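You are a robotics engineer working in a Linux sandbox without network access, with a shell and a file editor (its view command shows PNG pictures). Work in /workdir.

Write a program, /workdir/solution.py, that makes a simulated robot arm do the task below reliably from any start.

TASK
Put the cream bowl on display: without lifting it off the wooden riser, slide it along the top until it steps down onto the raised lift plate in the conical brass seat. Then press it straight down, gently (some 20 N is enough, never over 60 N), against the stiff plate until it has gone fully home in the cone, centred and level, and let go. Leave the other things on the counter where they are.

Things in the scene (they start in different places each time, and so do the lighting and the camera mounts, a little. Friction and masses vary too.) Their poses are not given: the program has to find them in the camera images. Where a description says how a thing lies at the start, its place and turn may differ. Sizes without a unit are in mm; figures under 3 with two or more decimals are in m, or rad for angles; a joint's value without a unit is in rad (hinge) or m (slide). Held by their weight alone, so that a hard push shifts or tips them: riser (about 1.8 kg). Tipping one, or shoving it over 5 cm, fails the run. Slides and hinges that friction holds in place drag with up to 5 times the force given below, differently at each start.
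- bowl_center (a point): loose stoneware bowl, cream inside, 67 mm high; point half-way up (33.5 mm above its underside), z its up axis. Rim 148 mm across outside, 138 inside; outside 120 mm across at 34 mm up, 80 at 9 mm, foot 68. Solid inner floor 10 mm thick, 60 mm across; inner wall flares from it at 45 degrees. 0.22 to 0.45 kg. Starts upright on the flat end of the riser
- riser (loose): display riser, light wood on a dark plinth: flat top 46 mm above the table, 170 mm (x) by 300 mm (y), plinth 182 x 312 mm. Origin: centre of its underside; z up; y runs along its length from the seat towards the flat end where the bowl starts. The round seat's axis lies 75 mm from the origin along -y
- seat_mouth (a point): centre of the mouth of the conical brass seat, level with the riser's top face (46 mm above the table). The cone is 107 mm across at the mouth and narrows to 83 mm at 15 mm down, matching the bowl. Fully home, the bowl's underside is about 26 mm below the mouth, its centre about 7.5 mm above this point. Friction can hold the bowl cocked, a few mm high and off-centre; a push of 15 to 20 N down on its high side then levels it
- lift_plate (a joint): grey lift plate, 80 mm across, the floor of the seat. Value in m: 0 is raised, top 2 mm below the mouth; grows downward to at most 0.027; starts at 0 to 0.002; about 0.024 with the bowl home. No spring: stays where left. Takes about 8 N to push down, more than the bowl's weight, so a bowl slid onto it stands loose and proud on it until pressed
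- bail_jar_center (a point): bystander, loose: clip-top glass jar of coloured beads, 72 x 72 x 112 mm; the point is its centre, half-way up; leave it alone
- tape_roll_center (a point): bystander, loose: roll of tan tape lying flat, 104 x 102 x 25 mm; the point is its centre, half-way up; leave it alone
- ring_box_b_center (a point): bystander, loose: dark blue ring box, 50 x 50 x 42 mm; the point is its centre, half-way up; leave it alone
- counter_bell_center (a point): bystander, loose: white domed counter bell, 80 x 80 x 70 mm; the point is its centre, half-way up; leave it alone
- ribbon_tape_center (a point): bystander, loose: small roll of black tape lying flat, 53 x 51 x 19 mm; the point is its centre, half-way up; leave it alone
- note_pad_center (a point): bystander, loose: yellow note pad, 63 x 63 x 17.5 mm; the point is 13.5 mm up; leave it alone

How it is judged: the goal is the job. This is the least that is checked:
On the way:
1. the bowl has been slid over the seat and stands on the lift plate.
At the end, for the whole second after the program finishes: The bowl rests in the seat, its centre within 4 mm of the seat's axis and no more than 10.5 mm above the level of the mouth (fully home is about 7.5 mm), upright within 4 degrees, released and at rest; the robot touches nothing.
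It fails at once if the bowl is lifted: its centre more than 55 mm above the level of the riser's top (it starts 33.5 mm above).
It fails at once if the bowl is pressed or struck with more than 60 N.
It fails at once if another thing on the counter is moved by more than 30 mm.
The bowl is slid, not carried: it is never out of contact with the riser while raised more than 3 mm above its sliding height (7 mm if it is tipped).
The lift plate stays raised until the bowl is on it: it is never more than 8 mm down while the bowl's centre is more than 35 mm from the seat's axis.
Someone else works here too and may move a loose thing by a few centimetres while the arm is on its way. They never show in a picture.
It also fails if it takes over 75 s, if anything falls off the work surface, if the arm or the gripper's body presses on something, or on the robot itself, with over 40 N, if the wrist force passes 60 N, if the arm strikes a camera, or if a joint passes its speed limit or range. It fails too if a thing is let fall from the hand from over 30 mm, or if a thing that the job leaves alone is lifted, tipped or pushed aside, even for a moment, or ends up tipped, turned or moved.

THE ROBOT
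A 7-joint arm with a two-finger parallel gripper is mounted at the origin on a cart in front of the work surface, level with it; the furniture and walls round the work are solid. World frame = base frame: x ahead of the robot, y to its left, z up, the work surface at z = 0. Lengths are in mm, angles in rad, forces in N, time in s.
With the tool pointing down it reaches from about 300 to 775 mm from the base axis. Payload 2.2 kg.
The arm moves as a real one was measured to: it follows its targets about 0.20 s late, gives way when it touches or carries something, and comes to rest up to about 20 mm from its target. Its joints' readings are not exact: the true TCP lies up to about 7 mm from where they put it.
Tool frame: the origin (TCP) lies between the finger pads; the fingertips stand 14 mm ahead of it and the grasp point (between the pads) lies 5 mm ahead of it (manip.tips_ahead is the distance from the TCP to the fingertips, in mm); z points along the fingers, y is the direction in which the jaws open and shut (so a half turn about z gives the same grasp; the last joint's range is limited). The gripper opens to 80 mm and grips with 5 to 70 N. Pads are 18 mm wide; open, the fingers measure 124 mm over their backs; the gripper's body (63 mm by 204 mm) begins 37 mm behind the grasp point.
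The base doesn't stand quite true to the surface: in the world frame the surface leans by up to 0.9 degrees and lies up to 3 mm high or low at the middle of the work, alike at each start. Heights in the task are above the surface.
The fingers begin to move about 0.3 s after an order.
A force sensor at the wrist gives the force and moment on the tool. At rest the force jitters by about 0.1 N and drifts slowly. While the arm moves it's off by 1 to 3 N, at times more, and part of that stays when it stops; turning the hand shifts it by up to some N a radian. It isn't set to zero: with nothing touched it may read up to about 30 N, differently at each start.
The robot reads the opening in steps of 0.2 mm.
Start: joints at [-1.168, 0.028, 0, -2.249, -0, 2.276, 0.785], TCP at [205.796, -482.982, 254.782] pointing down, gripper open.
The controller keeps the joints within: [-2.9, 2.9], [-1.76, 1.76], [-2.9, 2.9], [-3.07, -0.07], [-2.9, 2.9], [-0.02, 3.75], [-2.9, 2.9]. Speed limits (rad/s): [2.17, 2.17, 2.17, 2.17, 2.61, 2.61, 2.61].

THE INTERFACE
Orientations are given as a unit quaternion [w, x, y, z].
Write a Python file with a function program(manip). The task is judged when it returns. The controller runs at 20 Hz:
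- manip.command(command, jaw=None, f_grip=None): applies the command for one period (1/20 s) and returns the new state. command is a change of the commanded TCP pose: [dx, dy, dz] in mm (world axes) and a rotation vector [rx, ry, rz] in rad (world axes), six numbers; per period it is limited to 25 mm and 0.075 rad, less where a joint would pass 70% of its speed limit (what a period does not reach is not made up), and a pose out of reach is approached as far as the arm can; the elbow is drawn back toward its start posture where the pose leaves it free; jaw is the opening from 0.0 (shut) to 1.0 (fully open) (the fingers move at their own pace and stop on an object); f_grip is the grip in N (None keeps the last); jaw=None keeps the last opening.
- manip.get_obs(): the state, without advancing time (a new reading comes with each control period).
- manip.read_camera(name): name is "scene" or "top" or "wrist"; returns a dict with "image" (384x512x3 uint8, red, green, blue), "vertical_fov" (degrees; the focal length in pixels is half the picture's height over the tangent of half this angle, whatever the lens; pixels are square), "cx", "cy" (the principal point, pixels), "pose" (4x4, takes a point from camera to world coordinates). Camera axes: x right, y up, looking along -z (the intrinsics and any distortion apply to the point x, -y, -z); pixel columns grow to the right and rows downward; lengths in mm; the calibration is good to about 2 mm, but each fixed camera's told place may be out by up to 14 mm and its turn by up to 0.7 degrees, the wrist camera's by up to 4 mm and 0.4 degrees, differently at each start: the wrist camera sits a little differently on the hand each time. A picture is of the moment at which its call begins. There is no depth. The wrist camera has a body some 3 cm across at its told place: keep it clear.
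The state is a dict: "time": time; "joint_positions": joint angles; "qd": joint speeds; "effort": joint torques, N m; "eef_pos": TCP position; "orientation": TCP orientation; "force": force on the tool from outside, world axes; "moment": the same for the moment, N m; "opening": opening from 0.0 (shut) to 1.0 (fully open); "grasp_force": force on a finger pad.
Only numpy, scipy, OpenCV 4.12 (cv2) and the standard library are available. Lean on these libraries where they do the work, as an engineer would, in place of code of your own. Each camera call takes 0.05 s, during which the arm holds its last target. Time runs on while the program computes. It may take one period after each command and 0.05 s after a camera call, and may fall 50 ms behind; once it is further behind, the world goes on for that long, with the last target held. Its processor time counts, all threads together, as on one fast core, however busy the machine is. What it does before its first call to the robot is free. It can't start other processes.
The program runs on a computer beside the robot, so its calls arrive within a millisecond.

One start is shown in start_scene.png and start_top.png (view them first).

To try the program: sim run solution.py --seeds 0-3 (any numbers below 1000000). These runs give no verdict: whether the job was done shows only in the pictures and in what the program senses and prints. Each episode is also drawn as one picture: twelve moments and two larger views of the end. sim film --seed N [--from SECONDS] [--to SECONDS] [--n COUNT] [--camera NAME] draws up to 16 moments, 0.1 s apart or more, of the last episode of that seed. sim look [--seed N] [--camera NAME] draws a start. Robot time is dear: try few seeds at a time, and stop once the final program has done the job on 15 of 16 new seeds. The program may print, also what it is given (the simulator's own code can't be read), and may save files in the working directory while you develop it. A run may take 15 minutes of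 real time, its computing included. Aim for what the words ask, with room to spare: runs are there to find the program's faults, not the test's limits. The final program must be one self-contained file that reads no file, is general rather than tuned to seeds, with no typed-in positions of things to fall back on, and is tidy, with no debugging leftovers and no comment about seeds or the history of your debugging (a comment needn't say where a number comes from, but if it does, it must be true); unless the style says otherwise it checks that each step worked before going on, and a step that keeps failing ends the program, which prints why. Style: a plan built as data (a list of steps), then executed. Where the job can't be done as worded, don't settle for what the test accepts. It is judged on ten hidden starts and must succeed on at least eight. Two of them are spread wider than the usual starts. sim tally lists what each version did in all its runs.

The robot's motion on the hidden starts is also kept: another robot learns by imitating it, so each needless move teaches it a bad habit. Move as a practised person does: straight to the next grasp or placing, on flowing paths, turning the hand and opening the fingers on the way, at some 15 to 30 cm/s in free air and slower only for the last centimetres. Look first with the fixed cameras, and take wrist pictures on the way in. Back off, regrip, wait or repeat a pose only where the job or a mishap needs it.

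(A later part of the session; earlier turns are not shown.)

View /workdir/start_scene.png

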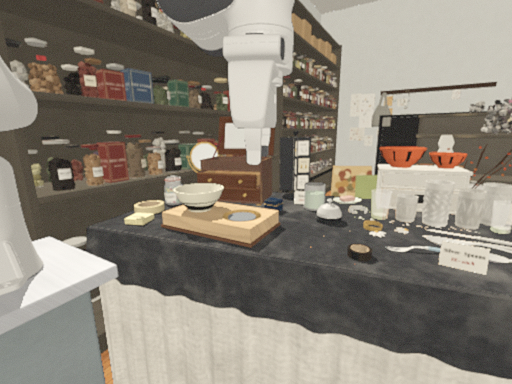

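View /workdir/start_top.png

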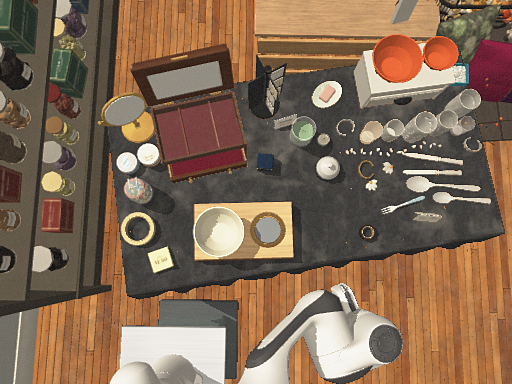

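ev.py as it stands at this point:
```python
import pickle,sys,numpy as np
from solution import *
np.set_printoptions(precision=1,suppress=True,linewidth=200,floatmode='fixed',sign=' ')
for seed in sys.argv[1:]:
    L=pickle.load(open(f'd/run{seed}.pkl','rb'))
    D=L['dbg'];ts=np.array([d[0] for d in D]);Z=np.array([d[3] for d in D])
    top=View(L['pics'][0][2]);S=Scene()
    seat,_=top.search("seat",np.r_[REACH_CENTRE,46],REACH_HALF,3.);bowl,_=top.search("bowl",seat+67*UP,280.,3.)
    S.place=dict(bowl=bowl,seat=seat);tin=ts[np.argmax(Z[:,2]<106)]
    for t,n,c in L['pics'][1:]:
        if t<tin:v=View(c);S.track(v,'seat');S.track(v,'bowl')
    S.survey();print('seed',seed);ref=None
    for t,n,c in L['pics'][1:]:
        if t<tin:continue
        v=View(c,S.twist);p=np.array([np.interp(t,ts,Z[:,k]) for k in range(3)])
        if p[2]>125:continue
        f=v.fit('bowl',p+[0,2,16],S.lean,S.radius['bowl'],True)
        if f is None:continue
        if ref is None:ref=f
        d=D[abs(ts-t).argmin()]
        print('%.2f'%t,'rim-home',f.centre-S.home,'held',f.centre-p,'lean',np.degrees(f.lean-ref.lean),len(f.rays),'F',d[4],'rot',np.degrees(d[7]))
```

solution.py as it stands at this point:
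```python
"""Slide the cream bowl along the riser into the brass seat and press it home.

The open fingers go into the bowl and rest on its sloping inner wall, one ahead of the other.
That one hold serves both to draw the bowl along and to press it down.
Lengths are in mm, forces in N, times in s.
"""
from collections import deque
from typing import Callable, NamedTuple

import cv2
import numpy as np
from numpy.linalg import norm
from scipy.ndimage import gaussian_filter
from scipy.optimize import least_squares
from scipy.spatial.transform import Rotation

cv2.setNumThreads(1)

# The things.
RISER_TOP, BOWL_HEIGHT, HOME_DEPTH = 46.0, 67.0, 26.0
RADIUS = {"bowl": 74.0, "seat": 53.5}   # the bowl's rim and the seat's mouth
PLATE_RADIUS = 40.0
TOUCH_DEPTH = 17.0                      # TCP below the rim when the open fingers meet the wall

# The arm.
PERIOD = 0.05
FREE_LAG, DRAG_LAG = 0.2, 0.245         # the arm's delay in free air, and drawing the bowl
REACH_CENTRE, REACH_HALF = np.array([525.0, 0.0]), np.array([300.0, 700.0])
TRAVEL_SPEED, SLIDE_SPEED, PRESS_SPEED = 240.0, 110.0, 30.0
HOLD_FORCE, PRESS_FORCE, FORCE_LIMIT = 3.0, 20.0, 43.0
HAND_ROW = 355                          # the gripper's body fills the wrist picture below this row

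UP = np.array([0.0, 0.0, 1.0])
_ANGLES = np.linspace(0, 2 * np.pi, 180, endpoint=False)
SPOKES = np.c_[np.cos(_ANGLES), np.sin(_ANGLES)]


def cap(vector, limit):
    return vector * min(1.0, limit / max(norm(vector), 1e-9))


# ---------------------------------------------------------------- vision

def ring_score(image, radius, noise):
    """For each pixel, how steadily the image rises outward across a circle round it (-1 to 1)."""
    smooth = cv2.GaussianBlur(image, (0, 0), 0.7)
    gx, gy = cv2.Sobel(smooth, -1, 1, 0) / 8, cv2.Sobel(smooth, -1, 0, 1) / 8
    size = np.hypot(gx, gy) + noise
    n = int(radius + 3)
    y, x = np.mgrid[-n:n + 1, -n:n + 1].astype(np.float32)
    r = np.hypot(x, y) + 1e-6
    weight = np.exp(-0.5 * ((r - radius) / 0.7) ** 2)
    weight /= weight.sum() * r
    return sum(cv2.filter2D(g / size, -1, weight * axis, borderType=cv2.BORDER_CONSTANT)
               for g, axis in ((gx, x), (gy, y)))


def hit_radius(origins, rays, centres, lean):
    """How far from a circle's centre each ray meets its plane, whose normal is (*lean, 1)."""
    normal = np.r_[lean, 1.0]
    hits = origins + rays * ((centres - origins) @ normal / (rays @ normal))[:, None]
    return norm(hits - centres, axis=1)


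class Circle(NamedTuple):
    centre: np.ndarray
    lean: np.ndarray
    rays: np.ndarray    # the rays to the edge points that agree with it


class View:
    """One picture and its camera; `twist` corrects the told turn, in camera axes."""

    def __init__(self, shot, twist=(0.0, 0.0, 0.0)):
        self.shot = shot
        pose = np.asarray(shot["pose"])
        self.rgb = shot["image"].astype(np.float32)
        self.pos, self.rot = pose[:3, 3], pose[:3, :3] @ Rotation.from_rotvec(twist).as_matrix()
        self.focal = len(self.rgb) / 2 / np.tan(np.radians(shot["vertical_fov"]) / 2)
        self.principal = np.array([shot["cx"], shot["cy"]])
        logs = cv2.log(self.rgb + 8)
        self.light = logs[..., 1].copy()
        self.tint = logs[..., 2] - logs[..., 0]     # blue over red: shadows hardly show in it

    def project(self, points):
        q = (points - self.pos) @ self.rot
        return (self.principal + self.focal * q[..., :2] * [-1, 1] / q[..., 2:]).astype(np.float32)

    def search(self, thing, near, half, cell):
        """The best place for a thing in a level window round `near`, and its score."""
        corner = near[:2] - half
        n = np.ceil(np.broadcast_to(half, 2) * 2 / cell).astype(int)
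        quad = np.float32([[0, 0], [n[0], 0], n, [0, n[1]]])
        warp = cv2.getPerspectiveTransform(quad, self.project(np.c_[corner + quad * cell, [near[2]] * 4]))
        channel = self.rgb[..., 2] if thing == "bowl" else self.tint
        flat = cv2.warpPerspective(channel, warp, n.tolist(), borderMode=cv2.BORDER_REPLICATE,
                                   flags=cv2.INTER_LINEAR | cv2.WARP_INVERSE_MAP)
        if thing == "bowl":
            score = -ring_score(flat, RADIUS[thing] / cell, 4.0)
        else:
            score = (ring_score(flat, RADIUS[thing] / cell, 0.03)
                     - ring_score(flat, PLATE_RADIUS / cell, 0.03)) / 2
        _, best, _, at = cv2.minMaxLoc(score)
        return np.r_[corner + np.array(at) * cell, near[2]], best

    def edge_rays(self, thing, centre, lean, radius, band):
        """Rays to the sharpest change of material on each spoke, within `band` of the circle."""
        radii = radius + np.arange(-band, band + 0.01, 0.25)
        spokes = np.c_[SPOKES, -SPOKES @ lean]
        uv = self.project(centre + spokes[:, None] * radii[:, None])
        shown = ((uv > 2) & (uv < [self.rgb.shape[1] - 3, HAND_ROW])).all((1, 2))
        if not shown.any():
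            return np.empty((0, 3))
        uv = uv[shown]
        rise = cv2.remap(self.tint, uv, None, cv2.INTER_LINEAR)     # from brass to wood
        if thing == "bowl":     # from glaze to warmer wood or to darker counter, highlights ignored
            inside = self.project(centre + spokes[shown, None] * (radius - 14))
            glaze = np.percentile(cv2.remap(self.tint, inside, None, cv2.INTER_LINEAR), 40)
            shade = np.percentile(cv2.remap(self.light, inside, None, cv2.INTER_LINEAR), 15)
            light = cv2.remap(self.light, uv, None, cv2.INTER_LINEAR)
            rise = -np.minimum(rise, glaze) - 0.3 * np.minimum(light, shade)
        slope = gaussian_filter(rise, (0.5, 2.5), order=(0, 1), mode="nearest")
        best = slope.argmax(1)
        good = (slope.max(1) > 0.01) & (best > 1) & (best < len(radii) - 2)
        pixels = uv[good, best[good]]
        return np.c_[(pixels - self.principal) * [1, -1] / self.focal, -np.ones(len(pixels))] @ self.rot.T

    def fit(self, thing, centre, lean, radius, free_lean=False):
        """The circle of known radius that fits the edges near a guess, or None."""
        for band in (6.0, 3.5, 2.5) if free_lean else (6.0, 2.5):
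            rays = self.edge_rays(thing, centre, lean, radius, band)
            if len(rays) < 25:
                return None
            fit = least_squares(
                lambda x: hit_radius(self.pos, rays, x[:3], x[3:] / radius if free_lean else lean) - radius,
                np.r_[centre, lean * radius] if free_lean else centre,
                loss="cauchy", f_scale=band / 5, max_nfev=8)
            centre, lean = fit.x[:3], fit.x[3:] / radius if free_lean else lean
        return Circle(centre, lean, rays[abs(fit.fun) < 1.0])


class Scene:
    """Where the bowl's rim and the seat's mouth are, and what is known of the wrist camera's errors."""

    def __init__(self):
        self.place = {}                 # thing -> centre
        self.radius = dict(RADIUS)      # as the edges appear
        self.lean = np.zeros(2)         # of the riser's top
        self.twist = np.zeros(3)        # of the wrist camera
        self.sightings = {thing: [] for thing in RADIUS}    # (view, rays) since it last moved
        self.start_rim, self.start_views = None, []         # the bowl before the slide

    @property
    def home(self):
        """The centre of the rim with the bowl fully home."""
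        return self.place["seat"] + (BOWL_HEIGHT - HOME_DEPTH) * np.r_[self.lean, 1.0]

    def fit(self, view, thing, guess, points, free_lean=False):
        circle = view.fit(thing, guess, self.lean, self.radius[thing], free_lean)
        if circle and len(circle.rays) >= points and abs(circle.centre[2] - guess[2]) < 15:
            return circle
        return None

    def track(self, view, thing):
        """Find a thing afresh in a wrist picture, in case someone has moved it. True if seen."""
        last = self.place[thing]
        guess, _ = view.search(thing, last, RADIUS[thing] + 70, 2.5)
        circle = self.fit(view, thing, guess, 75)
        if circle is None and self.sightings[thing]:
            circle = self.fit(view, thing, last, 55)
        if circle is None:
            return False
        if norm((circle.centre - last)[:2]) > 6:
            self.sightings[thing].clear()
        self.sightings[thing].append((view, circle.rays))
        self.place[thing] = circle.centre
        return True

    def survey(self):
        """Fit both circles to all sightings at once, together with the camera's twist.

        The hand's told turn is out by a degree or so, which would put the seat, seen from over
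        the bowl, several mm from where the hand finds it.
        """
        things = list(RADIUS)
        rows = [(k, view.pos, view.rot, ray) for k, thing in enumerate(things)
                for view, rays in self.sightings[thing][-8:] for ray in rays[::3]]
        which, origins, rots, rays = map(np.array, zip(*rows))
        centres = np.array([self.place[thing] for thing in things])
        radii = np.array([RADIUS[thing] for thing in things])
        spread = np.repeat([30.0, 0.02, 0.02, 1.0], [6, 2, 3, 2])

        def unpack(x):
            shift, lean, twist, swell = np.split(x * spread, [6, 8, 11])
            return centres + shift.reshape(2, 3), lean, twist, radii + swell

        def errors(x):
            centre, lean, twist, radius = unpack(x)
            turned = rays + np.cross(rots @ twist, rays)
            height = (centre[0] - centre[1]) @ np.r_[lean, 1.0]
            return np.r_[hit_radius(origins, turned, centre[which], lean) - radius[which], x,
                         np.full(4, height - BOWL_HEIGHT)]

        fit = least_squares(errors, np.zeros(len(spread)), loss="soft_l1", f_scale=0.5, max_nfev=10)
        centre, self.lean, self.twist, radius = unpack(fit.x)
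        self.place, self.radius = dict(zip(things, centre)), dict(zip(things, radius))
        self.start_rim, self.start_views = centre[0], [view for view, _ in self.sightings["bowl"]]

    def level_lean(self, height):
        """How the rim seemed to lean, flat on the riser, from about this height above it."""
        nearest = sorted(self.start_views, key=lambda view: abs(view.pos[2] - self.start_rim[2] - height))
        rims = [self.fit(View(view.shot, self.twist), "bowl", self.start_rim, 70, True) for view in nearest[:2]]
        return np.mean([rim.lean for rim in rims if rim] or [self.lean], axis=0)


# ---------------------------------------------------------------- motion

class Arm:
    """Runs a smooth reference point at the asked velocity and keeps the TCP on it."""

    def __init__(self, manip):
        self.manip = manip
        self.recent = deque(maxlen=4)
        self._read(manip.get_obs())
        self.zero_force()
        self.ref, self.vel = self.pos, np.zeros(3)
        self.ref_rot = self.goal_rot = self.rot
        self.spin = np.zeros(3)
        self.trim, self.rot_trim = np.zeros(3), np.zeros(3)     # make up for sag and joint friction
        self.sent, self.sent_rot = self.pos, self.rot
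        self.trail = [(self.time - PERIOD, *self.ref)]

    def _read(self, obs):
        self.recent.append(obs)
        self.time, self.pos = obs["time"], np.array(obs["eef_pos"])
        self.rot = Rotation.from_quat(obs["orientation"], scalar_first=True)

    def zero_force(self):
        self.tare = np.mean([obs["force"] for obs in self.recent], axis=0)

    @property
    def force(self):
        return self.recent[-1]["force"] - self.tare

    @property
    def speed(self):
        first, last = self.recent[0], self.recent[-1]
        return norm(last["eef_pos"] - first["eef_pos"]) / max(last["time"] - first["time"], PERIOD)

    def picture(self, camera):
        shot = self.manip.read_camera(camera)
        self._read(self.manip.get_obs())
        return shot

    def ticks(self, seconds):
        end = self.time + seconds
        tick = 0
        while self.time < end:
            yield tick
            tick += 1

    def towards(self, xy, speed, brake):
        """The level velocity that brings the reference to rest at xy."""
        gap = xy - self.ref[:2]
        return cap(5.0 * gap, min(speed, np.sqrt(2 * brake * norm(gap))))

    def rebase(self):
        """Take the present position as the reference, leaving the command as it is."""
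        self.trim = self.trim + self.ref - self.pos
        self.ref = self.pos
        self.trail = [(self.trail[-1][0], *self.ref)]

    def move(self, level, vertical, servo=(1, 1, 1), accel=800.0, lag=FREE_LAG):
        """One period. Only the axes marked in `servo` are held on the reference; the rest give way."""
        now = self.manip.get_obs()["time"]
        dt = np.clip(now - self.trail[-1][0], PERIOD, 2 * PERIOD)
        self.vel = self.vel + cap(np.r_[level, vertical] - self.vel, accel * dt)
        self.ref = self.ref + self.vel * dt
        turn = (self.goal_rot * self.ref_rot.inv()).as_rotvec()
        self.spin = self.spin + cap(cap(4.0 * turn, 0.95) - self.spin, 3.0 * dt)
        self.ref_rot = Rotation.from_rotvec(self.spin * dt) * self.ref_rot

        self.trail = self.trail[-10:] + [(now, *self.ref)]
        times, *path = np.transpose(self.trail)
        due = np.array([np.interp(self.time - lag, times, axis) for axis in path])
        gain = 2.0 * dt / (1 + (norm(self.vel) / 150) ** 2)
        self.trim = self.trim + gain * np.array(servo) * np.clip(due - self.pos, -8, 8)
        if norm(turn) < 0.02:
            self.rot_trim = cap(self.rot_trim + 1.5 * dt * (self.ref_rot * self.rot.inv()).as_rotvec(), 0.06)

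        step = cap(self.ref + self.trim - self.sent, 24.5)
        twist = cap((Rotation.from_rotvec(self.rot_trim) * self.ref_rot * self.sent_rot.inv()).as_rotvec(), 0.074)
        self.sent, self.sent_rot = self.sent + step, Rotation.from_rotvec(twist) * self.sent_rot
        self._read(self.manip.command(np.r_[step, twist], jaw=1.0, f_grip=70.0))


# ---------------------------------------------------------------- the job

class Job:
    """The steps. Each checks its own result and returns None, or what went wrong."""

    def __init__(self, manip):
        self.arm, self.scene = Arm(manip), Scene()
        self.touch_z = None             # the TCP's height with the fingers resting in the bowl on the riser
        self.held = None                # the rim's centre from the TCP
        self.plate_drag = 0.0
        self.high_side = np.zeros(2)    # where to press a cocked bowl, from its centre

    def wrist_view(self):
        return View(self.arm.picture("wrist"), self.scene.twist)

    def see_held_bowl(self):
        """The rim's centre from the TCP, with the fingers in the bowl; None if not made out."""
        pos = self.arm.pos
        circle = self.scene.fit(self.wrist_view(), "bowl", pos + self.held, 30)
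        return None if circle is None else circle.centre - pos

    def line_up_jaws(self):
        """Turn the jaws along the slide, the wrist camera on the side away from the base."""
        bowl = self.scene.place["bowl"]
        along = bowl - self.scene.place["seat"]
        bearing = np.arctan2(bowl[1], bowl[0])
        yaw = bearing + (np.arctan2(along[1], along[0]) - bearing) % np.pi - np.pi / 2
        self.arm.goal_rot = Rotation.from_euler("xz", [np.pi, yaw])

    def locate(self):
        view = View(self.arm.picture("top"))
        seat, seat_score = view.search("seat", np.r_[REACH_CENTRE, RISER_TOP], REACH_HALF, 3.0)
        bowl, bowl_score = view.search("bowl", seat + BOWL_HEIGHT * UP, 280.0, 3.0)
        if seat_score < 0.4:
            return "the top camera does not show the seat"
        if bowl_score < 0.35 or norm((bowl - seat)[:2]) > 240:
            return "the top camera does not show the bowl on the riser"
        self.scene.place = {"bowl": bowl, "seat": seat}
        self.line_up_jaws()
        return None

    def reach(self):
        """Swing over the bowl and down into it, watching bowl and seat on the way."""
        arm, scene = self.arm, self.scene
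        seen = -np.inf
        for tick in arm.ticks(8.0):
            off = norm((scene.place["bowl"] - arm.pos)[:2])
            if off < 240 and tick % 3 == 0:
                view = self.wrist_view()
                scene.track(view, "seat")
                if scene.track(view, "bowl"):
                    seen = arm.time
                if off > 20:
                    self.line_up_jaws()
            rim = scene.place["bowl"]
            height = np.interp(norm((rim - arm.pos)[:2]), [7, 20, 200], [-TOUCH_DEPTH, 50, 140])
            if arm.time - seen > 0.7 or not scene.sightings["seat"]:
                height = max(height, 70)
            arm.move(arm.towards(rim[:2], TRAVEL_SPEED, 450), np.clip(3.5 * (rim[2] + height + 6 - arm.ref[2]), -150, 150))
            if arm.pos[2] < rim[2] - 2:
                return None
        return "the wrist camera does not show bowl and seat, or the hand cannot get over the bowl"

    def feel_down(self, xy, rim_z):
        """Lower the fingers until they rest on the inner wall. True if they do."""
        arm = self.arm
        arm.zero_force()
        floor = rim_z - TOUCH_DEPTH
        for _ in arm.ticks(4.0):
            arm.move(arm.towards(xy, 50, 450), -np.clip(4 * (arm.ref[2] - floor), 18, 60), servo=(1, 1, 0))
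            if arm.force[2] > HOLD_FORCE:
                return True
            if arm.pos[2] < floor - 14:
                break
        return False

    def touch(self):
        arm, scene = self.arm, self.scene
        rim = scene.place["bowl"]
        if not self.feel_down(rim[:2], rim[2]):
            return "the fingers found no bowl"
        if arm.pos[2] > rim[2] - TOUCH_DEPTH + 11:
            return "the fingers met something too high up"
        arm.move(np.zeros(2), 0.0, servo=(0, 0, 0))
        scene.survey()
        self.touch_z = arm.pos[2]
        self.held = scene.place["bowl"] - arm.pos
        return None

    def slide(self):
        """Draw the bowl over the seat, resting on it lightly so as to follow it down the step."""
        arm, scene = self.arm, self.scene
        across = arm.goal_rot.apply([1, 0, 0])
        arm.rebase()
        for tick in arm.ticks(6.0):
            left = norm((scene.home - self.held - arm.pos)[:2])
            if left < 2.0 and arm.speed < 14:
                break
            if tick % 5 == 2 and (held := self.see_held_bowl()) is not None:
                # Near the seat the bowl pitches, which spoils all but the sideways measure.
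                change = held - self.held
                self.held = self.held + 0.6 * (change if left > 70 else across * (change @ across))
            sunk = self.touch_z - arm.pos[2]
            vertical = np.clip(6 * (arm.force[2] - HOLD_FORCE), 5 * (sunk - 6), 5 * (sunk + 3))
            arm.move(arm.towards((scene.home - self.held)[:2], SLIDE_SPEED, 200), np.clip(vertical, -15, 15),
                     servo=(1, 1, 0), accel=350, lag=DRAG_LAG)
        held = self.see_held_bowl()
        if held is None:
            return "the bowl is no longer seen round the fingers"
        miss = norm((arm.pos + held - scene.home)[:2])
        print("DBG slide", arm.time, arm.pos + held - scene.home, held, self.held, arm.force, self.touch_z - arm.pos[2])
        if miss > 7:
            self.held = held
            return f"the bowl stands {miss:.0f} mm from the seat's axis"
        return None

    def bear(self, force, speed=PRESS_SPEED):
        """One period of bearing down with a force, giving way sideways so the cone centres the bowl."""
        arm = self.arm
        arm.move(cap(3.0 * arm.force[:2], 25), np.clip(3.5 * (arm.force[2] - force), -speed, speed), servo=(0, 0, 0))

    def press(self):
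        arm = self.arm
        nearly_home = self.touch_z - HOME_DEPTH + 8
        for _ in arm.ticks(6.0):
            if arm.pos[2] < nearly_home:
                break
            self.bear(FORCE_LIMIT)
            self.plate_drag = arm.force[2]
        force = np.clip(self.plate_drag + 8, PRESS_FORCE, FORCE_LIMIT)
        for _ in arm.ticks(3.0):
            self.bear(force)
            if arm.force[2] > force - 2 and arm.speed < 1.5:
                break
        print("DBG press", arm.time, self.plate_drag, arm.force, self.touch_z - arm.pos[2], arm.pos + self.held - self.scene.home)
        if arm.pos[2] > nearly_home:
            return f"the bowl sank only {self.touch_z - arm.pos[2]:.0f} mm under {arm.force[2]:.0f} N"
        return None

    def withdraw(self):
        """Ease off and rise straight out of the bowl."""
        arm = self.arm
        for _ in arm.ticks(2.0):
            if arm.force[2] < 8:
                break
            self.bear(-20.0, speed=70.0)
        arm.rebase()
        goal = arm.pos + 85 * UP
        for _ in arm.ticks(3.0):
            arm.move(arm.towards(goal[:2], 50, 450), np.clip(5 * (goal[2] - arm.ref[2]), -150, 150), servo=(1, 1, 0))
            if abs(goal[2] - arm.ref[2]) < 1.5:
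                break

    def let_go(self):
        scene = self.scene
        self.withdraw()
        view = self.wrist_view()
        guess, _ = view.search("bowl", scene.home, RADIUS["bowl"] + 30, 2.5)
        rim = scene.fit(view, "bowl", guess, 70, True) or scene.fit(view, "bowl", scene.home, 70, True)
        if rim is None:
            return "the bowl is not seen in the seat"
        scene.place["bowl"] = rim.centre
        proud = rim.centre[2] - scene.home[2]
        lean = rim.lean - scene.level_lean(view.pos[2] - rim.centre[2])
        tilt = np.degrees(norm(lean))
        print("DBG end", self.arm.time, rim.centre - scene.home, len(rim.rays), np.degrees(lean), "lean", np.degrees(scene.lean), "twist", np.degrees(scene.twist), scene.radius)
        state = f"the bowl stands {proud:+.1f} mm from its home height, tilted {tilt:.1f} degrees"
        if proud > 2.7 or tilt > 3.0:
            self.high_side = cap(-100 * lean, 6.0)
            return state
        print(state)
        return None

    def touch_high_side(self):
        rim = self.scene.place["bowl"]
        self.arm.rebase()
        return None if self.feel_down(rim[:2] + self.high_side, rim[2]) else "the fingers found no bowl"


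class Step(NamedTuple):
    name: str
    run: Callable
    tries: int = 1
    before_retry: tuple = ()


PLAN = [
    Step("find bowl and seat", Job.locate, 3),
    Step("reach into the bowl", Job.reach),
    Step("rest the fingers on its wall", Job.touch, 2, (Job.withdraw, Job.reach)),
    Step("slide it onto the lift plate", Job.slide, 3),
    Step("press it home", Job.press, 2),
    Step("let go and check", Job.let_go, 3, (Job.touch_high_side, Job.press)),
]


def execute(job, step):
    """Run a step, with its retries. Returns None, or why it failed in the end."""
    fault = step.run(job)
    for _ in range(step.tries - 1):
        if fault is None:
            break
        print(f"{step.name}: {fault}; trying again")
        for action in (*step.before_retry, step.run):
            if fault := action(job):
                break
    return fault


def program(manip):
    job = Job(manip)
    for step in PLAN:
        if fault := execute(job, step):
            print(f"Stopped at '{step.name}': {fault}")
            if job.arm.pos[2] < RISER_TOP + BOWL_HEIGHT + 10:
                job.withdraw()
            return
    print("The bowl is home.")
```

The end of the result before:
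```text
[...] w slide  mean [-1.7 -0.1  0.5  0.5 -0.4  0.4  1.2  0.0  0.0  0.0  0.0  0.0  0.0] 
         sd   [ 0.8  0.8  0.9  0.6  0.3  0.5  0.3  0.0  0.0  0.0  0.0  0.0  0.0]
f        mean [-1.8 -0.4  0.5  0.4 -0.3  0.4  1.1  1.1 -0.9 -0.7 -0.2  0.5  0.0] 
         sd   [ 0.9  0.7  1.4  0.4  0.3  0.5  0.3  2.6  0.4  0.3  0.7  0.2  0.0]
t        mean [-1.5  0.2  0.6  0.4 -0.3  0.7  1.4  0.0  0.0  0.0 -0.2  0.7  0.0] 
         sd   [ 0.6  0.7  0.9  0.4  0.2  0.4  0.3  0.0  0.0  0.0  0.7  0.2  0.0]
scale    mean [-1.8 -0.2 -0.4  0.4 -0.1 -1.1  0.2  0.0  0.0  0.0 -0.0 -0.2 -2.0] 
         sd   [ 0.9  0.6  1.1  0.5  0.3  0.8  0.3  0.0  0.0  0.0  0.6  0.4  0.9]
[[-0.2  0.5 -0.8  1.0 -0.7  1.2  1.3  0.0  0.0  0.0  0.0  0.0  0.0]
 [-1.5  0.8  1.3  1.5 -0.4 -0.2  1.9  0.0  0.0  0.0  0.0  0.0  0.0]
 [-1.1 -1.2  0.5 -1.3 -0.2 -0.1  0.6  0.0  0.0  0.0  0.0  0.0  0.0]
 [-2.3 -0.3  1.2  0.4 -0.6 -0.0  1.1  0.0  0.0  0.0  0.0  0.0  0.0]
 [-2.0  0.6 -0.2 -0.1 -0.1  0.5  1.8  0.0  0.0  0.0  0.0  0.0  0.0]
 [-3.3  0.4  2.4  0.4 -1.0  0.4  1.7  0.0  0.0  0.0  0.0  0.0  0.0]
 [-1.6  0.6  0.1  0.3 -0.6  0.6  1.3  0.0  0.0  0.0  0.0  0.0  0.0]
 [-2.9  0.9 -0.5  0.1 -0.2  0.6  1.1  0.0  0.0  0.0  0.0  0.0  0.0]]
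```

```bash
cd /workdir; cat > fake.py <<'E'
import numpy as np, solution as S
from numpy.linalg import norm
np.set_printoptions(precision=1,suppress=True,linewidth=200)
class F:
    def __init__(s,p,k=1):
        s.u=np.array(p,float);s.x=s.cyl(s.u);s.v=np.zeros(2);s.t=0;s.h=[s.x.copy()]*40;s.k=k
    def cyl(s,q):return np.array([np.hypot(q[0],q[1]),np.arctan2(q[1],q[0])*600])
    def get_obs(s):
        a=s.x[1]/600;return dict(time=s.t,eef_pos=np.array([s.x[0]*np.cos(a),s.x[0]*np.sin(a),97]),force=np.zeros(3),orientation=[0,1,0,0])
    def run(s):
        m=np.array([.007,.01]);b=np.array([.157,.136]);c=np.array([6.3,2.9])*s.k;g=np.array([-1.2,0])
        for i in range(10):
            s.h.append(s.cyl(s.u));U=np.array([s.h[-19][0],s.h[-16][1]])
            v=s.v+.005/m*(U-s.x-g);v=np.sign(v)*np.maximum(abs(v)-.005/m*c,0);s.v=v/(1+.005/m*b);s.x=s.x+s.v*.005
        s.t+=.05
    def command(s,c,**k):s.u=s.u+c[:3];s.run();return s.get_obs()
    def read_camera(s,n):s.run()
cases=[([489,-113],[460,-274]),([528,-265],[560,-388]),([520,-272],[517,-400]),([511,-320],[536,-437]),([498,-237],[509,-381]),([463,-251],[477,-378]),([470,-140],[488,-245]),([460,-104],[488,-236])]
for lag in (.245,.26,.275,.29,.31):
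  for k in (1,):
    o=[]
    for a,b in cases:
        f=F(np.r_[a,97],k);A=S.Arm(f);a=np.array(a,float);b=np.array(b,float);r=a/norm(a)
        A.trim=np.r_[r*6.8*k,0];f.u+=np.r_[r*4,0];A.sent=A.sent+np.r_[r*4,0]
        for tick in A.ticks(6):
            if norm(b-A.pos[:2])<2.5 and A.speed<14 :break
            if tick%5==2:A.picture('w')
            A.move(A.towards(b,110,200),0,servo=(1,1,0),accel=350,lag=lag)
        t=A.time
        for i in range(10):f.run()
        e=f.get_obs()['eef_pos'][:2]-b;r=b/norm(b);o.append((t,e@r,e@[r[1],-r[0]]))
    print(lag,k);print(np.array(o).T)
E
python3 fake.py
```

```text
0.245 1
[[ 2.1  1.8  1.8  1.8  2.   1.8  1.6  1.9]
 [ 0.7  1.7  1.3  1.9  1.8  1.5  1.4  1.3]
 [-0.8 -0.6 -0.7 -0.5 -0.3 -0.6 -0.6 -0.7]]
0.26 1
[[ 2.2  1.8  1.8  1.8  2.   1.8  1.6  1.9]
 [ 0.4  1.1  0.8  1.2  1.1  1.   0.9  0.8]
 [-1.3 -1.  -1.3 -0.9 -1.  -1.1 -1.2 -1.1]]
0.275 1
[[ 2.3  1.9  1.9  1.8  2.   1.9  1.7  2. ]
 [ 0.2  0.5  0.4  0.6  0.6  0.5  0.4  0.4]
 [-1.2 -1.3 -1.4 -1.4 -1.5 -1.4 -1.4 -1.2]]
0.29 1
[[ 2.4  2.   2.   1.9  2.1  2.   1.8  2.1]
 [ 0.1  0.2  0.1  0.1  0.2  0.1  0.1  0.1]
 [-1.1 -1.  -1.3 -1.3 -1.4 -1.1 -1.3 -1.1]]
0.31 1
[[ 2.5  2.1  2.2  2.   2.3  2.1  2.   2.2]
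 [ 0.  -0.2 -0.  -0.1  0.  -0.1  0.  -0. ]
 [-0.9 -1.1 -0.9 -1.  -0.8 -1.  -0.7 -0.9]]
```

```bash
cd /workdir; python3 - <<'E'
s=open('solution.py').read()
def rep(a,b):
    global s
    assert s.count(a)==1,a
    s=s.replace(a,b)
rep("0.2, 0.245 ","0.2, 0.29  ")
rep("HAND_ROW = 355","HAND_ROW = 335")
rep("""            rise = -np.minimum(rise, glaze) - 0.3 * np.minimum(light, shade)
""","""            rise = np.maximum(glaze - rise, 0) + 0.3 * np.maximum(shade - light, 0)
            first = (gaussian_filter(rise, (0, 1.5)) > 0.14).argmax(1)      # not the riser's edges beyond
            window = abs(np.arange(len(radii)) - first[:, None]) <= 4
""")
rep("""     # from brass to wood
""","""     # from brass to wood
        window = 1.0
""")
rep("""mode="nearest")
        best""","""mode="nearest") * window
        best""")
open('solution.py','w').write(s)
s=open('ev.py').read()
s=s.replace("        d=D[abs","""        f3=v.fit('bowl',p+[0,2,16],S.lean,S.radius['bowl'])
        if ref is f:h=f3.centre-p
        rays=v.edge_rays('bowl',f3.centre,S.lean,S.radius['bowl'],3.5);al=(S.place['seat']-S.place['bowl'])[:2];al/=norm(al)
        x=least_squares(lambda x:hit_radius(v.pos,rays,np.r_[x[:2],p[2]+h[2]],S.lean+al*x[2]/57.3)-S.radius['bowl'],np.r_[f3.centre[:2],0],loss='cauchy',f_scale=.5).x
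        d=D[abs""").replace("'rot',np.degrees(d[7])","'h3',f3.centre-p,'pitch %.1f'%x[2]")
open('ev.py','w').write(s)
E
python3 ev.py 0 1 2 3 4 5 6 7; python3 bu.py 0 1 2 3 4 5 6 7 | sed -n '1,2p;17,$p'
```

```text
seed 0
3.65 rim-home [  26.6  161.5   27.5] held [-1.8  1.6 16.5] lean [ 0.0  0.0] 56 F [-4.1  0.8  7.5] h3 [-1.7  1.8 15.4] pitch 0.0
3.95 rim-home [  26.6  155.4   28.4] held [-1.6  1.5 17.3] lean [ 0.9 -1.0] 58 F [-0.3  2.4  1.3] h3 [-1.5  1.9 15.3] pitch 0.1
4.25 rim-home [  21.4  124.5   26.9] held [-1.6  1.7 16.1] lean [-0.1  0.4] 54 F [ 0.2  1.1  3.1] h3 [-1.5  1.9 15.4] pitch -0.0
4.55 rim-home [ 15.5  87.5  26.6] held [-1.5  1.5 16.1] lean [-0.2  0.1] 56 F [ 0.5  2.5  2.3] h3 [-1.4  1.8 15.2] pitch 0.3
4.85 rim-home [ 10.6  53.2  26.9] held [-1.3  1.4 16.5] lean [ 0.5 -0.6] 58 F [ 0.1  1.1  2.7] h3 [-1.2  1.8 15.0] pitch 0.3
5.15 rim-home [  4.3  20.0  26.8] held [-1.2  0.8 17.1] lean [ 1.4 -2.8] 59 F [-1.6 -0.7 -0.1] h3 [-0.9  1.9 13.5] pitch 1.9
5.45 rim-home [ 0.6 -1.6 25.4] held [-0.6  1.0 16.7] lean [ 0.2 -4.2] 59 F [-0.5  1.1  3.7] h3 [  0.2   2.5  11.7] pitch 3.9
5.75 rim-home [ 0.3 -3.4 25.6] held [-0.6  0.9 16.9] lean [ 0.5 -4.6] 59 F [-0.1  1.3  3.9] h3 [  0.1   2.5  11.7] pitch 4.1
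6.05 rim-home [-0.1 -3.5 25.9] held [-0.8  0.8 17.2] lean [ 0.2 -4.9] 59 F [-0.0  1.5  4.8] h3 [  0.1   2.4  11.6] pitch 4.2
6.35 rim-home [-0.4 -3.5 25.7] held [-0.9  0.8 17.0] lean [-0.1 -4.8] 59 F [ 0.4  1.6  4.4] h3 [-0.1  2.3 11.4] pitch 4.3
6.65 rim-home [-1.2 -3.6 26.3] held [-1.3  0.8 17.3] lean [-0.4 -5.1] 59 F [ 0.7  1.2  3.1] h3 [-0.4  2.3 11.2] pitch 4.4
6.95 rim-home [-0.5 -3.5 25.4] held [-0.4  0.8 16.5] lean [-0.7 -4.2] 59 F [ 0.3  1.3  3.1] h3 [  0.6   2.2  11.4] pitch 4.2
7.25 rim-home [ 0.1 -4.5 27.4] held [ 0.5 -0.3 18.5] lean [ 0.4 -6.5] 59 F [ 0.1  1.1  2.8] h3 [  1.7   1.9  11.5] pitch 4.2
7.55 rim-home [ 0.5 -3.4 25.4] held [  2.3   0.2  16.5] lean [-1.1 -3.5] 59 F [ 0.7  0.7  2.9] h3 [  3.4   1.5  12.2] pitch 3.5
7.85 rim-home [-0.1 -3.0 25.4] held [  2.5   0.2  16.4] lean [-1.9 -3.2] 59 F [ 1.8 -0.1  2.3] h3 [  3.6   1.6  13.2] pitch 3.4
8.15 rim-home [-0.7 -3.1 25.8] held [  2.3   0.0  16.9] lean [-1.7 -3.6] 59 F [ 2.0 -0.4  3.0] h3 [  3.6   1.5  13.1] pitch 3.4
8.40 rim-home [-2.1 -3.1 26.3] held [ 2.2 -0.3 17.5] lean [-1.4 -4.4] 58 F [ 1.7 -1.0  3.0] h3 [  3.5   1.1  12.1] pitch 3.5
seed 1
3.50 rim-home [-32.6 123.4  26.5] held [-1.2  3.0 16.4] lean [ 0.0  0.0] 43 F [-1.4  1.4  5.0] h3 [-1.2  3.4 16.1] pitch 0.2
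3.80 rim-home [-31.0 116.9  25.2] held [-1.3  3.1 14.8] lean [-2.3  0.4] 42 F [-0.1  2.4  1.9] h3 [-1.1  3.4 16.1] pitch 0.3
4.10 rim-home [-22.6  86.6  25.4] held [-1.2  3.0 15.1] lean [-2.2  0.2] 43 F [-0.8  2.2  2.8] h3 [-1.1  3.4 16.3] pitch -0.0
4.40 rim-home [-13.7  51.3  26.1] held [-1.1  3.0 16.1] lean [-0.4 -0.3] 58 F [-0.7  2.0  3.6] h3 [-0.9  3.4 15.9] pitch 0.6
4.70 rim-home [-5.5 18.0 22.7] held [-1.4  3.1 13.6] lean [-1.5  0.1] 59 F [ 0.5 -0.5 -0.6] h3 [-1.2  3.3 14.3] pitch 2.4
4.95 rim-home [ 1.3 -0.5 23.7] held [-0.8  2.8 16.2] lean [-0.2 -2.1] 57 F [-1.1  0.7  3.1] h3 [-0.5  3.6 14.1] pitch 2.3
seed 2
3.40 rim-home [   2.7  128.9   26.7] held [-2.7  1.7 17.6] lean [ 0.0  0.0] 44 F [-0.5  2.0  5.2] h3 [-2.9  1.6 15.6] pitch -0.4
3.70 rim-home [   2.5  121.4   25.9] held [-2.6  1.9 16.8] lean [-0.6  0.8] 43 F [ 0.4  2.1  2.9] h3 [-2.9  1.7 16.0] pitch -0.5
4.00 rim-home [  2.7  90.3  25.1] held [-2.7  1.8 16.2] lean [-1.5  1.2] 43 F [ 1.1  3.0  2.3] h3 [-2.8  1.6 15.8] pitch -0.5
4.30 rim-home [  1.2  52.8  25.4] held [-2.6  1.9 16.7] lean [-1.1  0.8] 57 F [ 0.9  2.2  2.5] h3 [-2.8  1.7 15.4] pitch -0.2
4.60 rim-home [  0.7  19.2  23.8] held [-2.9  1.8 16.3] lean [-1.7 -1.2] 58 F [ 0.2  1.6  2.3] h3 [-2.8  2.3 13.9] pitch 1.7
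4.85 rim-home [  2.2   1.3  23.9] held [-2.9  1.5 16.6] lean [-1.5 -1.6] 58 F [ 0.3  1.8  2.5] h3 [-2.7  2.1 14.0] pitch 1.8
seed 3
3.35 rim-home [-24.9 117.5  24.5] held [-1.3  1.4 15.3] lean [ 0.0  0.0] 43 F [-0.4  1.5  4.6] h3 [-1.2  1.5 17.9] pitch 0.2
3.65 rim-home [-23.8 109.8  23.5] held [-1.2  1.5 14.3] lean [-1.2  0.9] 45 F [ 0.3  1.5  2.3] h3 [-1.2  1.4 18.0] pitch -0.1
3.95 rim-home [-17.5  78.6  25.0] held [-1.3  1.3 16.1] lean [ 0.1 -0.1] 47 F [ 0.6  1.7  2.8] h3 [-1.2  1.4 18.4] pitch -0.4
4.25 rim-home [-10.6  43.8  25.7] held [-1.2  1.4 17.1] lean [ 2.2 -0.2] 55 F [ 0.5  0.9  2.2] h3 [-1.2  1.3 18.1] pitch -0.1
4.55 rim-home [-3.2 11.7 23.2] held [-1.2  1.8 16.0] lean [ 1.8 -2.2] 57 F [ 0.1  1.8  3.5] h3 [-1.0  2.2 15.6] pitch 2.7
4.70 rim-home [  0.5   1.0  23.2] held [-1.2  1.8 16.1] lean [ 2.1 -2.0] 57 F [ 0.0  1.4  4.4] h3 [-0.9  2.2 15.6] pitch 2.7
seed 4
3.05 rim-home [  11.7  143.1   29.3] held [-1.2  1.8 14.1] lean [ 0.0  0.0] 51 F [-2.3  1.6  5.8] h3 [-0.8  2.7 11.0] pitch 0.6
3.35 rim-home [  12.0  136.4   29.5] held [-1.0  1.7 14.2] lean [ 0.2 -0.4] 48 F [ 1.1  3.1  2.6] h3 [-0.7  2.6 11.0] pitch 0.5
3.65 rim-home [  11.6  106.6   26.8] held [-0.6  2.4 11.3] lean [-2.3  3.3] 45 F [ 0.1  2.8  1.6] h3 [-0.4  2.6 11.6] pitch -0.7
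3.95 rim-home [  7.5  70.4  25.8] held [-0.6  2.4 10.6] lean [-3.1  3.4] 54 F [-0.4  1.7  2.2] h3 [-0.4  2.5 11.4] pitch -0.1
4.25 rim-home [  3.8  37.1  29.3] held [-0.8  1.7 14.4] lean [ 0.7 -0.2] 60 F [ 0.4  1.8  2.2] h3 [-0.5  2.7 11.3] pitch -0.3
4.55 rim-home [  1.0   7.5  25.3] held [-0.6  1.8 12.8] lean [-1.6 -2.8] 55 F [ 0.3  2.5  3.7] h3 [ 0.2  3.5  8.7] pitch 4.2
4.85 rim-home [ 2.7 -0.9 22.8] held [  0.1   2.6  10.1] lean [-1.8 -0.2] 57 F [-0.1  1.9  4.1] h3 [ 0.8  3.7  7.8] pitch 4.3
5.15 rim-home [ 1.9 -1.5 24.0] held [-0.3  2.2 11.3] lean [-1.5 -1.5] 57 F [-0.0  2.6  4.2] h3 [ 0.6  3.8  7.9] pitch 4.5
5.45 rim-home [ 1.6 -2.1 25.3] held [-0.4  1.7 12.6] lean [-1.1 -3.0] 59 F [ 0.1  2.7  4.3] h3 [ 0.6  3.7  7.8] pitch 4.6
5.75 rim-home [ 1.2 -2.5 26.3] held [-0.6  1.5 13.5] lean [-0.6 -3.9] 58 F [ 0.5  2.5  4.1] h3 [ 0.1  3.7  9.6] pitch 4.7
6.05 rim-home [ 0.3 -3.4 26.2] held [-1.0  1.3 13.3] lean [-1.6 -4.0] 57 F [ 0.9  2.2  3.1] h3 [-0.3  3.4 10.5] pitch 4.7
6.35 rim-home [ 0.4 -3.0 25.4] held [-1.0  1.6 12.5] lean [-2.1 -3.1] 57 F [ 0.6  1.7  3.0] h3 [-0.3  3.4 10.2] pitch 4.7
6.65 rim-home [ 0.4 -3.2 26.5] held [-1.0  1.3 13.6] lean [-1.3 -4.1] 57 F [ 0.8  1.7  3.1] h3 [-0.3  3.4 10.5] pitch 4.5
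6.95 rim-home [ 0.5 -3.1 26.5] held [-1.0  1.4 13.6] lean [-1.2 -4.0] 58 F [ 0.9  1.6  3.0] h3 [-0.4  3.2 11.5] pitch 4.6
7.25 rim-home [ 0.2 -3.0 26.5] held [-1.0  1.4 13.6] lean [-1.1 -4.1] 56 F [ 1.2  1.1  2.7] h3 [-0.5  3.2 11.6] pitch 4.8
7.40 rim-home [ 1.5 -1.9 23.8] held [  0.6   2.4  10.8] lean [-2.4 -0.9] 57 F [ 0.9  1.0  3.1] h3 [ 1.7  3.9  8.4] pitch 4.4
7.75 rim-home [ 2.1 -1.9 25.0] held [  3.3   1.5  13.2] lean [-2.7 -1.7] 59 F [ 1.4 -0.0  3.7] h3 [ 4.5  2.8  8.9] pitch 2.8
8.10 rim-home [ 2.2 -2.1 26.2] held [  3.4   1.0  14.8] lean [-1.5 -3.0] 60 F [ 1.2 -0.2  6.5] h3 [ 4.6  2.9  9.5] pitch 2.6
8.45 rim-home [ 2.7 -1.9 22.5] held [  3.6   1.1  14.2] lean [-1.7 -2.5] 60 F [-0.1  0.5  9.1] h3 [ 4.8  2.9  9.5] pitch 2.5
8.80 rim-home [ 2.6 -1.3 11.2] held [  3.5   1.4  13.4] lean [-2.4 -1.5] 60 F [ 1.0 -0.2  9.3] h3 [  4.7   3.0  10.0] pitch 2.3
9.15 rim-home [ 0.6 -1.6  5.8] held [  2.6   1.0  14.5] lean [-3.3 -2.4] 59 F [-1.2  0.9 13.8] h3 [  3.9   2.8  10.8] pitch 2.4
9.50 rim-home [-1.9 -1.5  4.1] held [  1.4   1.2  15.1] lean [-5.0 -2.6] 57 F [-2.8  1.7 17.1] h3 [  2.7   2.8  11.6] pitch 1.9
9.85 rim-home [-2.2 -1.2  3.2] held [  1.4   1.3  14.6] lean [-5.6 -1.9] 54 F [-3.0  1.7 19.1] h3 [  2.5   3.0  13.0] pitch 2.3
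seed 5
3.20 rim-home [-12.6 143.2  28.2] held [-1.7  0.5 13.4] lean [ 0.0  0.0] 48 F [-2.2  1.6  5.6] h3 [-1.6  0.5 14.3] pitch -0.0
3.50 rim-home [-11.4 136.4  28.7] held [-1.6  0.5 13.7] lean [ 0.2 -0.1] 47 F [-0.8  2.2  1.0] h3 [-1.5  0.5 14.3] pitch 0.1
3.80 rim-home [ -6.7 106.6  26.2] held [-1.1  1.0 12.0] lean [-1.9  1.9] 44 F [-0.2  2.3  3.4] h3 [-1.2  0.5 15.3] pitch -1.2
4.10 rim-home [-4.4 70.9 26.5] held [-1.1  0.8 12.3] lean [-1.7  1.1] 55 F [-0.8  2.6  3.3] h3 [-1.1  0.5 14.8] pitch -0.4
4.40 rim-home [-2.8 37.1 26.5] held [-1.2  0.7 12.6] lean [-0.8  0.6] 59 F [ 0.6  2.1  2.9] h3 [-1.2  0.5 14.4] pitch -0.1
4.70 rim-home [-0.1  8.6 25.9] held [-0.8  1.0 12.7] lean [-0.3 -0.5] 54 F [-0.5  1.9  3.2] h3 [-0.6  1.1 13.0] pitch 1.3
5.00 rim-home [ 2.5 -0.3 22.9] held [-0.4  1.4  9.8] lean [-2.1  1.6] 45 F [-1.4  2.2  3.7] h3 [-0.5  1.0 12.7] pitch 1.7
5.30 rim-home [ 2.4 -0.3 22.7] held [-0.3  1.6  9.5] lean [-2.7  1.7] 49 F [-0.7  2.2  3.7] h3 [-0.3  1.2 12.8] pitch 1.6
5.60 rim-home [ 2.3 -0.5 22.9] held [-0.3  1.6  9.7] lean [-2.7  1.5] 46 F [-0.3  2.2  4.1] h3 [-0.3  1.2 12.7] pitch 1.6
5.90 rim-home [ 2.2 -0.7 23.1] held [-0.4  1.4  9.9] lean [-2.7  1.1] 48 F [-0.2  2.3  4.5] h3 [-0.2  1.3 12.7] pitch 1.6
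6.20 rim-home [ 2.2 -0.7 22.5] held [-0.4  1.5  9.2] lean [-3.0  1.6] 46 F [-0.5  2.3  3.6] h3 [-0.4  1.3 12.9] pitch 1.7
6.50 rim-home [ 1.9 -0.7 23.7] held [-0.5  1.4 10.4] lean [-2.2  0.8] 43 F [-0.0  2.5  3.1] h3 [-0.5  1.2 12.8] pitch 1.7
6.80 rim-home [ 2.0 -0.6 23.1] held [-0.5  1.5  9.8] lean [-2.8  1.3] 44 F [-0.2  2.4  3.0] h3 [-0.5  1.1 12.6] pitch 1.6
7.10 rim-home [ 1.7 -0.8 23.9] held [-0.7  1.2 10.5] lean [-2.4  0.4] 47 F [ 0.3  2.1  2.9] h3 [-0.5  1.2 12.8] pitch 1.8
7.40 rim-home [ 3.6 -1.1 26.5] held [  2.9   1.7  13.0] lean [ 0.3 -1.1] 40 F [-0.1  1.1  3.2] h3 [  3.3   2.0  12.7] pitch 1.9
7.70 rim-home [  3.8   0.7  24.7] held [  4.3   2.6  10.7] lean [-0.7  1.3] 34 F [ 0.3  0.8  2.3] h3 [  4.1   2.1  12.6] pitch 1.9
9.80 rim-home [-1.5  1.3  2.5] held [  5.2   1.5  13.6] lean [-4.2  2.4] 48 F [-3.2  1.4 15.9] h3 [  5.5   0.8  18.2] pitch -3.0
10.15 rim-home [-3.5  1.9  0.7] held [  4.8   1.5  14.4] lean [-4.7  2.0] 46 F [-4.9  3.3 21.5] h3 [  4.6   0.9  18.1] pitch -3.7
10.50 rim-home [-3.6  1.9  2.4] held [  5.0   1.2  15.8] lean [-3.3  0.6] 48 F [ 0.4 -0.3  9.3] h3 [  5.6   0.5  17.3] pitch -3.0
seed 6
3.35 rim-home [-15.7 126.9  25.4] held [-2.3  0.2 16.3] lean [ 0.0  0.0] 41 F [-0.2  1.5  3.7] h3 [-2.1  0.8 17.1] pitch 0.5
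3.65 rim-home [-15.1 118.6  25.9] held [-2.4  0.3 17.0] lean [ 0.2 -0.1] 41 F [-0.7  1.6  1.6] h3 [-2.2  0.9 17.3] pitch 0.2
3.95 rim-home [-10.2  88.5  23.7] held [-2.4  0.6 15.3] lean [-1.4  1.7] 43 F [ 0.7  2.0  2.4] h3 [-2.2  0.8 18.2] pitch -0.8
4.25 rim-home [-7.0 54.2 25.7] held [-2.4  0.4 17.6] lean [ 1.2 -0.1] 55 F [ 0.4  1.8  2.6] h3 [-2.2  0.7 17.6] pitch 0.1
4.55 rim-home [-3.7 21.4 23.0] held [-2.0  0.2 17.3] lean [ 0.9 -1.3] 56 F [-1.2  1.7  3.2] h3 [-1.7  0.9 16.4] pitch 1.7
4.85 rim-home [  1.0   2.0  24.4] held [-2.0 -0.0 18.7] lean [ 2.3 -2.5] 55 F [-0.5  1.5  3.3] h3 [-1.5  1.0 16.2] pitch 1.7
5.15 rim-home [ 1.9 -1.1 24.5] held [-2.0 -0.2 18.8] lean [ 1.9 -3.0] 55 F [-0.3  1.8  3.0] h3 [-1.5  0.9 16.0] pitch 2.0
5.45 rim-home [ 1.4 -1.7 24.3] held [-2.1 -0.1 18.6] lean [ 1.8 -2.7] 55 F [ 0.3  1.6  3.9] h3 [-1.6  0.8 16.0] pitch 2.1
5.75 rim-home [ 0.5 -2.9 24.0] held [-2.1 -0.3 18.4] lean [ 1.5 -2.8] 55 F [ 0.5  1.6  4.1] h3 [-1.7  0.7 16.1] pitch 1.9
6.05 rim-home [-0.2 -3.4 23.3] held [-2.1  0.1 17.6] lean [ 1.0 -2.0] 55 F [ 0.7  1.6  4.3] h3 [-1.6  0.7 16.0] pitch 2.0
6.35 rim-home [-0.7 -4.1 23.5] held [-2.1 -0.0 17.8] lean [ 1.1 -2.1] 55 F [ 0.8  1.7  3.4] h3 [-1.6  0.9 16.3] pitch 1.9
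6.65 rim-home [-1.1 -4.8 23.8] held [-2.1 -0.1 18.1] lean [ 1.4 -2.4] 55 F [ 0.6  1.3  2.8] h3 [-1.7  0.8 16.3] pitch 2.0
6.95 rim-home [-1.7 -4.2 21.8] held [-2.0  0.1 16.3] lean [-0.6 -0.9] 55 F [ 1.1  0.7  2.8] h3 [-1.8  0.6 16.8] pitch 1.4
7.25 rim-home [-2.3 -3.9 21.9] held [-1.9 -0.0 16.7] lean [-0.1 -0.8] 55 F [ 0.8 -0.2  2.6] h3 [-1.6  0.6 17.2] pitch 1.1
7.55 rim-home [-2.1 -3.2 21.6] held [-1.6  0.2 16.5] lean [ 0.3 -0.4] 55 F [ 0.5 -0.9  2.8] h3 [-1.3  0.6 16.9] pitch 1.2
7.85 rim-home [-2.1 -2.6 23.2] held [-1.6 -0.0 18.1] lean [ 1.3 -1.5] 55 F [ 0.1 -0.8  3.1] h3 [-1.3  0.6 16.6] pitch 1.3
8.05 rim-home [-1.9 -2.1 22.3] held [-1.6 -0.0 17.1] lean [ 1.0 -0.8] 55 F [-0.0 -0.9  3.0] h3 [-1.2  0.7 16.8] pitch 1.2
8.40 rim-home [-2.2 -1.5 22.2] held [-1.6  0.0 17.3] lean [ 0.7 -0.8] 55 F [ 0.6 -1.0  4.7] h3 [-1.3  0.6 17.1] pitch 0.9
8.75 rim-home [-2.0 -1.2 22.8] held [-1.5  0.1 18.5] lean [ 1.7 -1.2] 55 F [-0.5  0.1  9.4] h3 [-1.2  0.7 17.2] pitch 0.6
9.10 rim-home [-2.2 -0.9 18.5] held [-1.6  0.1 18.4] lean [ 1.1 -1.0] 55 F [ 0.2 -0.3  9.6] h3 [-1.2  0.7 17.7] pitch 0.2
9.45 rim-home [-2.6 -0.7  8.8] held [-1.7  0.0 19.0] lean [ 1.3 -1.2] 55 F [ 1.2 -1.0  9.4] h3 [-1.3  0.7 18.1] pitch -0.1
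9.80 rim-home [-1.9 -0.2 -0.1] held [-1.4  0.2 19.2] lean [ 1.8 -0.8] 55 F [-1.4  1.2 16.7] h3 [-1.1  0.8 18.3] pitch -0.4
10.15 rim-home [-1.9 -0.3  0.0] held [-1.5  0.2 19.5] lean [ 1.8 -1.1] 55 F [-2.1  2.0 17.0] h3 [-1.1  0.7 18.2] pitch -0.4
10.50 rim-home [-1.9 -0.2 -0.2] held [-1.4  0.2 19.4] lean [ 2.0 -0.9] 55 F [-2.1  1.8 18.7] h3 [-1.1  0.8 18.3] pitch -0.6
10.85 rim-home [-1.8 -0.2 -0.7] held [-1.4  0.2 18.3] lean [ 1.4 -0.4] 55 F [-0.5  0.3  9.5] h3 [-1.1  0.7 17.9] pitch -0.4
seed 7
3.30 rim-home [ -5.7 162.6  25.6] held [-1.3  5.2 14.6] lean [ 0.0  0.0] 52 F [-1.8  0.8  5.4] h3 [-1.4  5.1 15.3] pitch 0.2
3.60 rim-home [ -4.8 156.8  25.2] held [-1.1  5.3 14.0] lean [-0.1  0.5] 53 F [-0.6  2.8  1.4] h3 [-1.2  5.1 15.0] pitch 0.2
3.90 rim-home [ -2.0 126.9  25.1] held [-0.9  5.5 14.1] lean [-0.9  1.0] 43 F [-0.8  1.5  3.8] h3 [-1.0  5.2 15.8] pitch -0.4
4.20 rim-home [-2.3 90.2 25.7] held [-1.0  5.2 15.0] lean [-0.2 -0.3] 42 F [-0.2  0.7  2.8] h3 [-1.0  5.1 15.2] pitch 0.1
4.50 rim-home [-1.3 56.2 26.4] held [-1.0  5.1 15.9] lean [ 1.0 -1.1] 56 F [-0.3  2.0  2.4] h3 [-1.0  5.2 15.1] pitch 0.3
4.80 rim-home [-0.4 24.0 26.2] held [-0.8  5.2 16.3] lean [ 1.9 -1.1] 50 F [-0.6  1.4  3.4] h3 [-1.0  5.2 15.0] pitch 0.3
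5.10 rim-home [  2.4   2.0  25.3] held [  0.4   4.2  17.8] lean [ 1.4 -5.7] 57 F [-0.6  1.8  3.9] h3 [  1.0   5.7  12.9] pitch 2.9
5.40 rim-home [ 3.5 -1.6 26.3] held [  0.4   3.8  18.7] lean [ 2.1 -6.8] 52 F [-0.5  1.6  3.3] h3 [  1.0   5.7  12.8] pitch 3.1
5.70 rim-home [ 3.3 -1.6 25.9] held [  0.4   4.0  18.3] lean [ 1.7 -6.5] 53 F [ 0.1  1.7  3.6] h3 [  1.1   5.8  13.0] pitch 3.1
6.00 rim-home [ 3.1 -2.0 26.0] held [  0.4   3.8  18.5] lean [ 2.0 -6.6] 53 F [ 0.6  1.9  4.2] h3 [  1.2   5.8  12.9] pitch 3.1
6.30 rim-home [ 2.4 -2.7 26.0] held [  0.3   3.9  18.4] lean [ 1.4 -6.6] 57 F [ 0.6  1.8  4.2] h3 [  1.1   5.7  12.8] pitch 3.1
6.60 rim-home [ 1.6 -3.7 25.5] held [  0.4   4.1  17.9] lean [ 1.2 -6.1] 56 F [ 0.9  1.4  3.6] h3 [  1.1   5.7  13.0] pitch 3.1
6.90 rim-home [ 1.4 -4.1 25.6] held [  0.5   4.0  17.9] lean [ 1.6 -6.1] 56 F [ 0.8  1.4  3.0] h3 [  1.1   5.7  12.7] pitch 3.2
7.20 rim-home [ 1.3 -3.9 25.7] held [  0.5   4.0  18.0] lean [ 1.4 -6.1] 56 F [ 1.1  0.9  2.9] h3 [  1.1   5.7  12.9] pitch 3.0
7.50 rim-home [ 0.8 -2.9 24.2] held [  0.8   4.4  16.9] lean [ 0.3 -4.6] 55 F [ 1.4  0.0  2.5] h3 [  1.4   5.5  13.6] pitch 2.3
7.75 rim-home [-0.0 -2.6 24.3] held [  1.0   4.4  17.2] lean [ 0.5 -4.5] 55 F [ 1.7 -0.2  2.6] h3 [  1.5   5.5  13.7] pitch 2.2
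8.10 rim-home [-0.7 -1.8 23.2] held [  1.1   4.6  16.5] lean [-0.2 -3.4] 55 F [ 1.8 -0.8  4.1] h3 [  1.5   5.4  14.1] pitch 1.8
8.45 rim-home [-0.2 -1.7 23.8] held [  1.3   4.5  17.6] lean [ 1.1 -4.1] 55 F [ 0.5  0.0  8.6] h3 [  1.7   5.4  14.3] pitch 1.4
8.80 rim-home [-0.3 -1.4 18.8] held [  1.3   4.6  17.1] lean [ 0.5 -3.5] 55 F [ 0.5 -0.4  8.9] h3 [  1.7   5.5  14.6] pitch 1.4
9.15 rim-home [-0.4 -0.7  7.3] held [  1.4   4.9  16.1] lean [-0.4 -2.2] 56 F [ 1.8 -0.8  8.8] h3 [  1.7   5.5  15.0] pitch 0.7
9.50 rim-home [-1.2 -0.6  2.2] held [  0.9   4.8  16.9] lean [-0.8 -2.9] 55 F [-2.5  1.6 14.3] h3 [  1.4   5.6  15.4] pitch 0.4
9.85 rim-home [-1.4 -0.2  1.1] held [  0.8   5.0  16.2] lean [-1.4 -2.3] 55 F [-3.1  2.7 17.3] h3 [  1.2   5.6  15.5] pitch 0.4
10.20 rim-home [-2.9  1.0 -1.0] held [  0.6   4.9  16.3] lean [-1.7 -2.5] 53 F [-2.6  2.1 18.5] h3 [  1.0   5.6  15.9] pitch 0.7
10.55 rim-home [-2.9  1.1 -0.8] held [  0.6   4.8  16.5] lean [-1.5 -2.5] 52 F [-2.0  1.5 17.9] h3 [  1.1   5.5  15.4] pitch 0.4
base     mean [-1.8  0.3  0.5  0.3 -0.4  0.4  1.3  0.0  0.0  0.0  0.0  0.0  0.0] 
         sd   [ 0.9  0.6  1.0  0.8  0.3  0.5  0.4  0.0  0.0  0.0  0.0  0.0  0.0]
[[-0.2  0.5 -0.7  1.0 -0.7  1.2  1.3  0.0  0.0  0.0  0.0  0.0  0.0]
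 [-1.5  0.7  1.4  1.6 -0.4 -0.2  1.8  0.0  0.0  0.0  0.0  0.0  0.0]
 [-1.0 -1.0  0.6 -1.2 -0.2 -0.1  0.6  0.0  0.0  0.0  0.0  0.0  0.0]
 [-2.3 -0.2  1.2  0.5 -0.6 -0.0  1.1  0.0  0.0  0.0  0.0  0.0  0.0]
 [-2.1  0.6 -0.4 -0.1 -0.0  0.5  1.8  0.0  0.0  0.0  0.0  0.0  0.0]
 [-3.2  0.1  2.3  0.3 -1.0  0.4  1.7  0.0  0.0  0.0  0.0  0.0  0.0]
 [-1.6  0.5  0.3  0.4 -0.5  0.6  1.3  0.0  0.0  0.0  0.0  0.0  0.0]
 [-2.9  1.2 -0.8  0.0 -0.0  0.7  1.2  0.0  0.0  0.0  0.0  0.0  0.0]]
```

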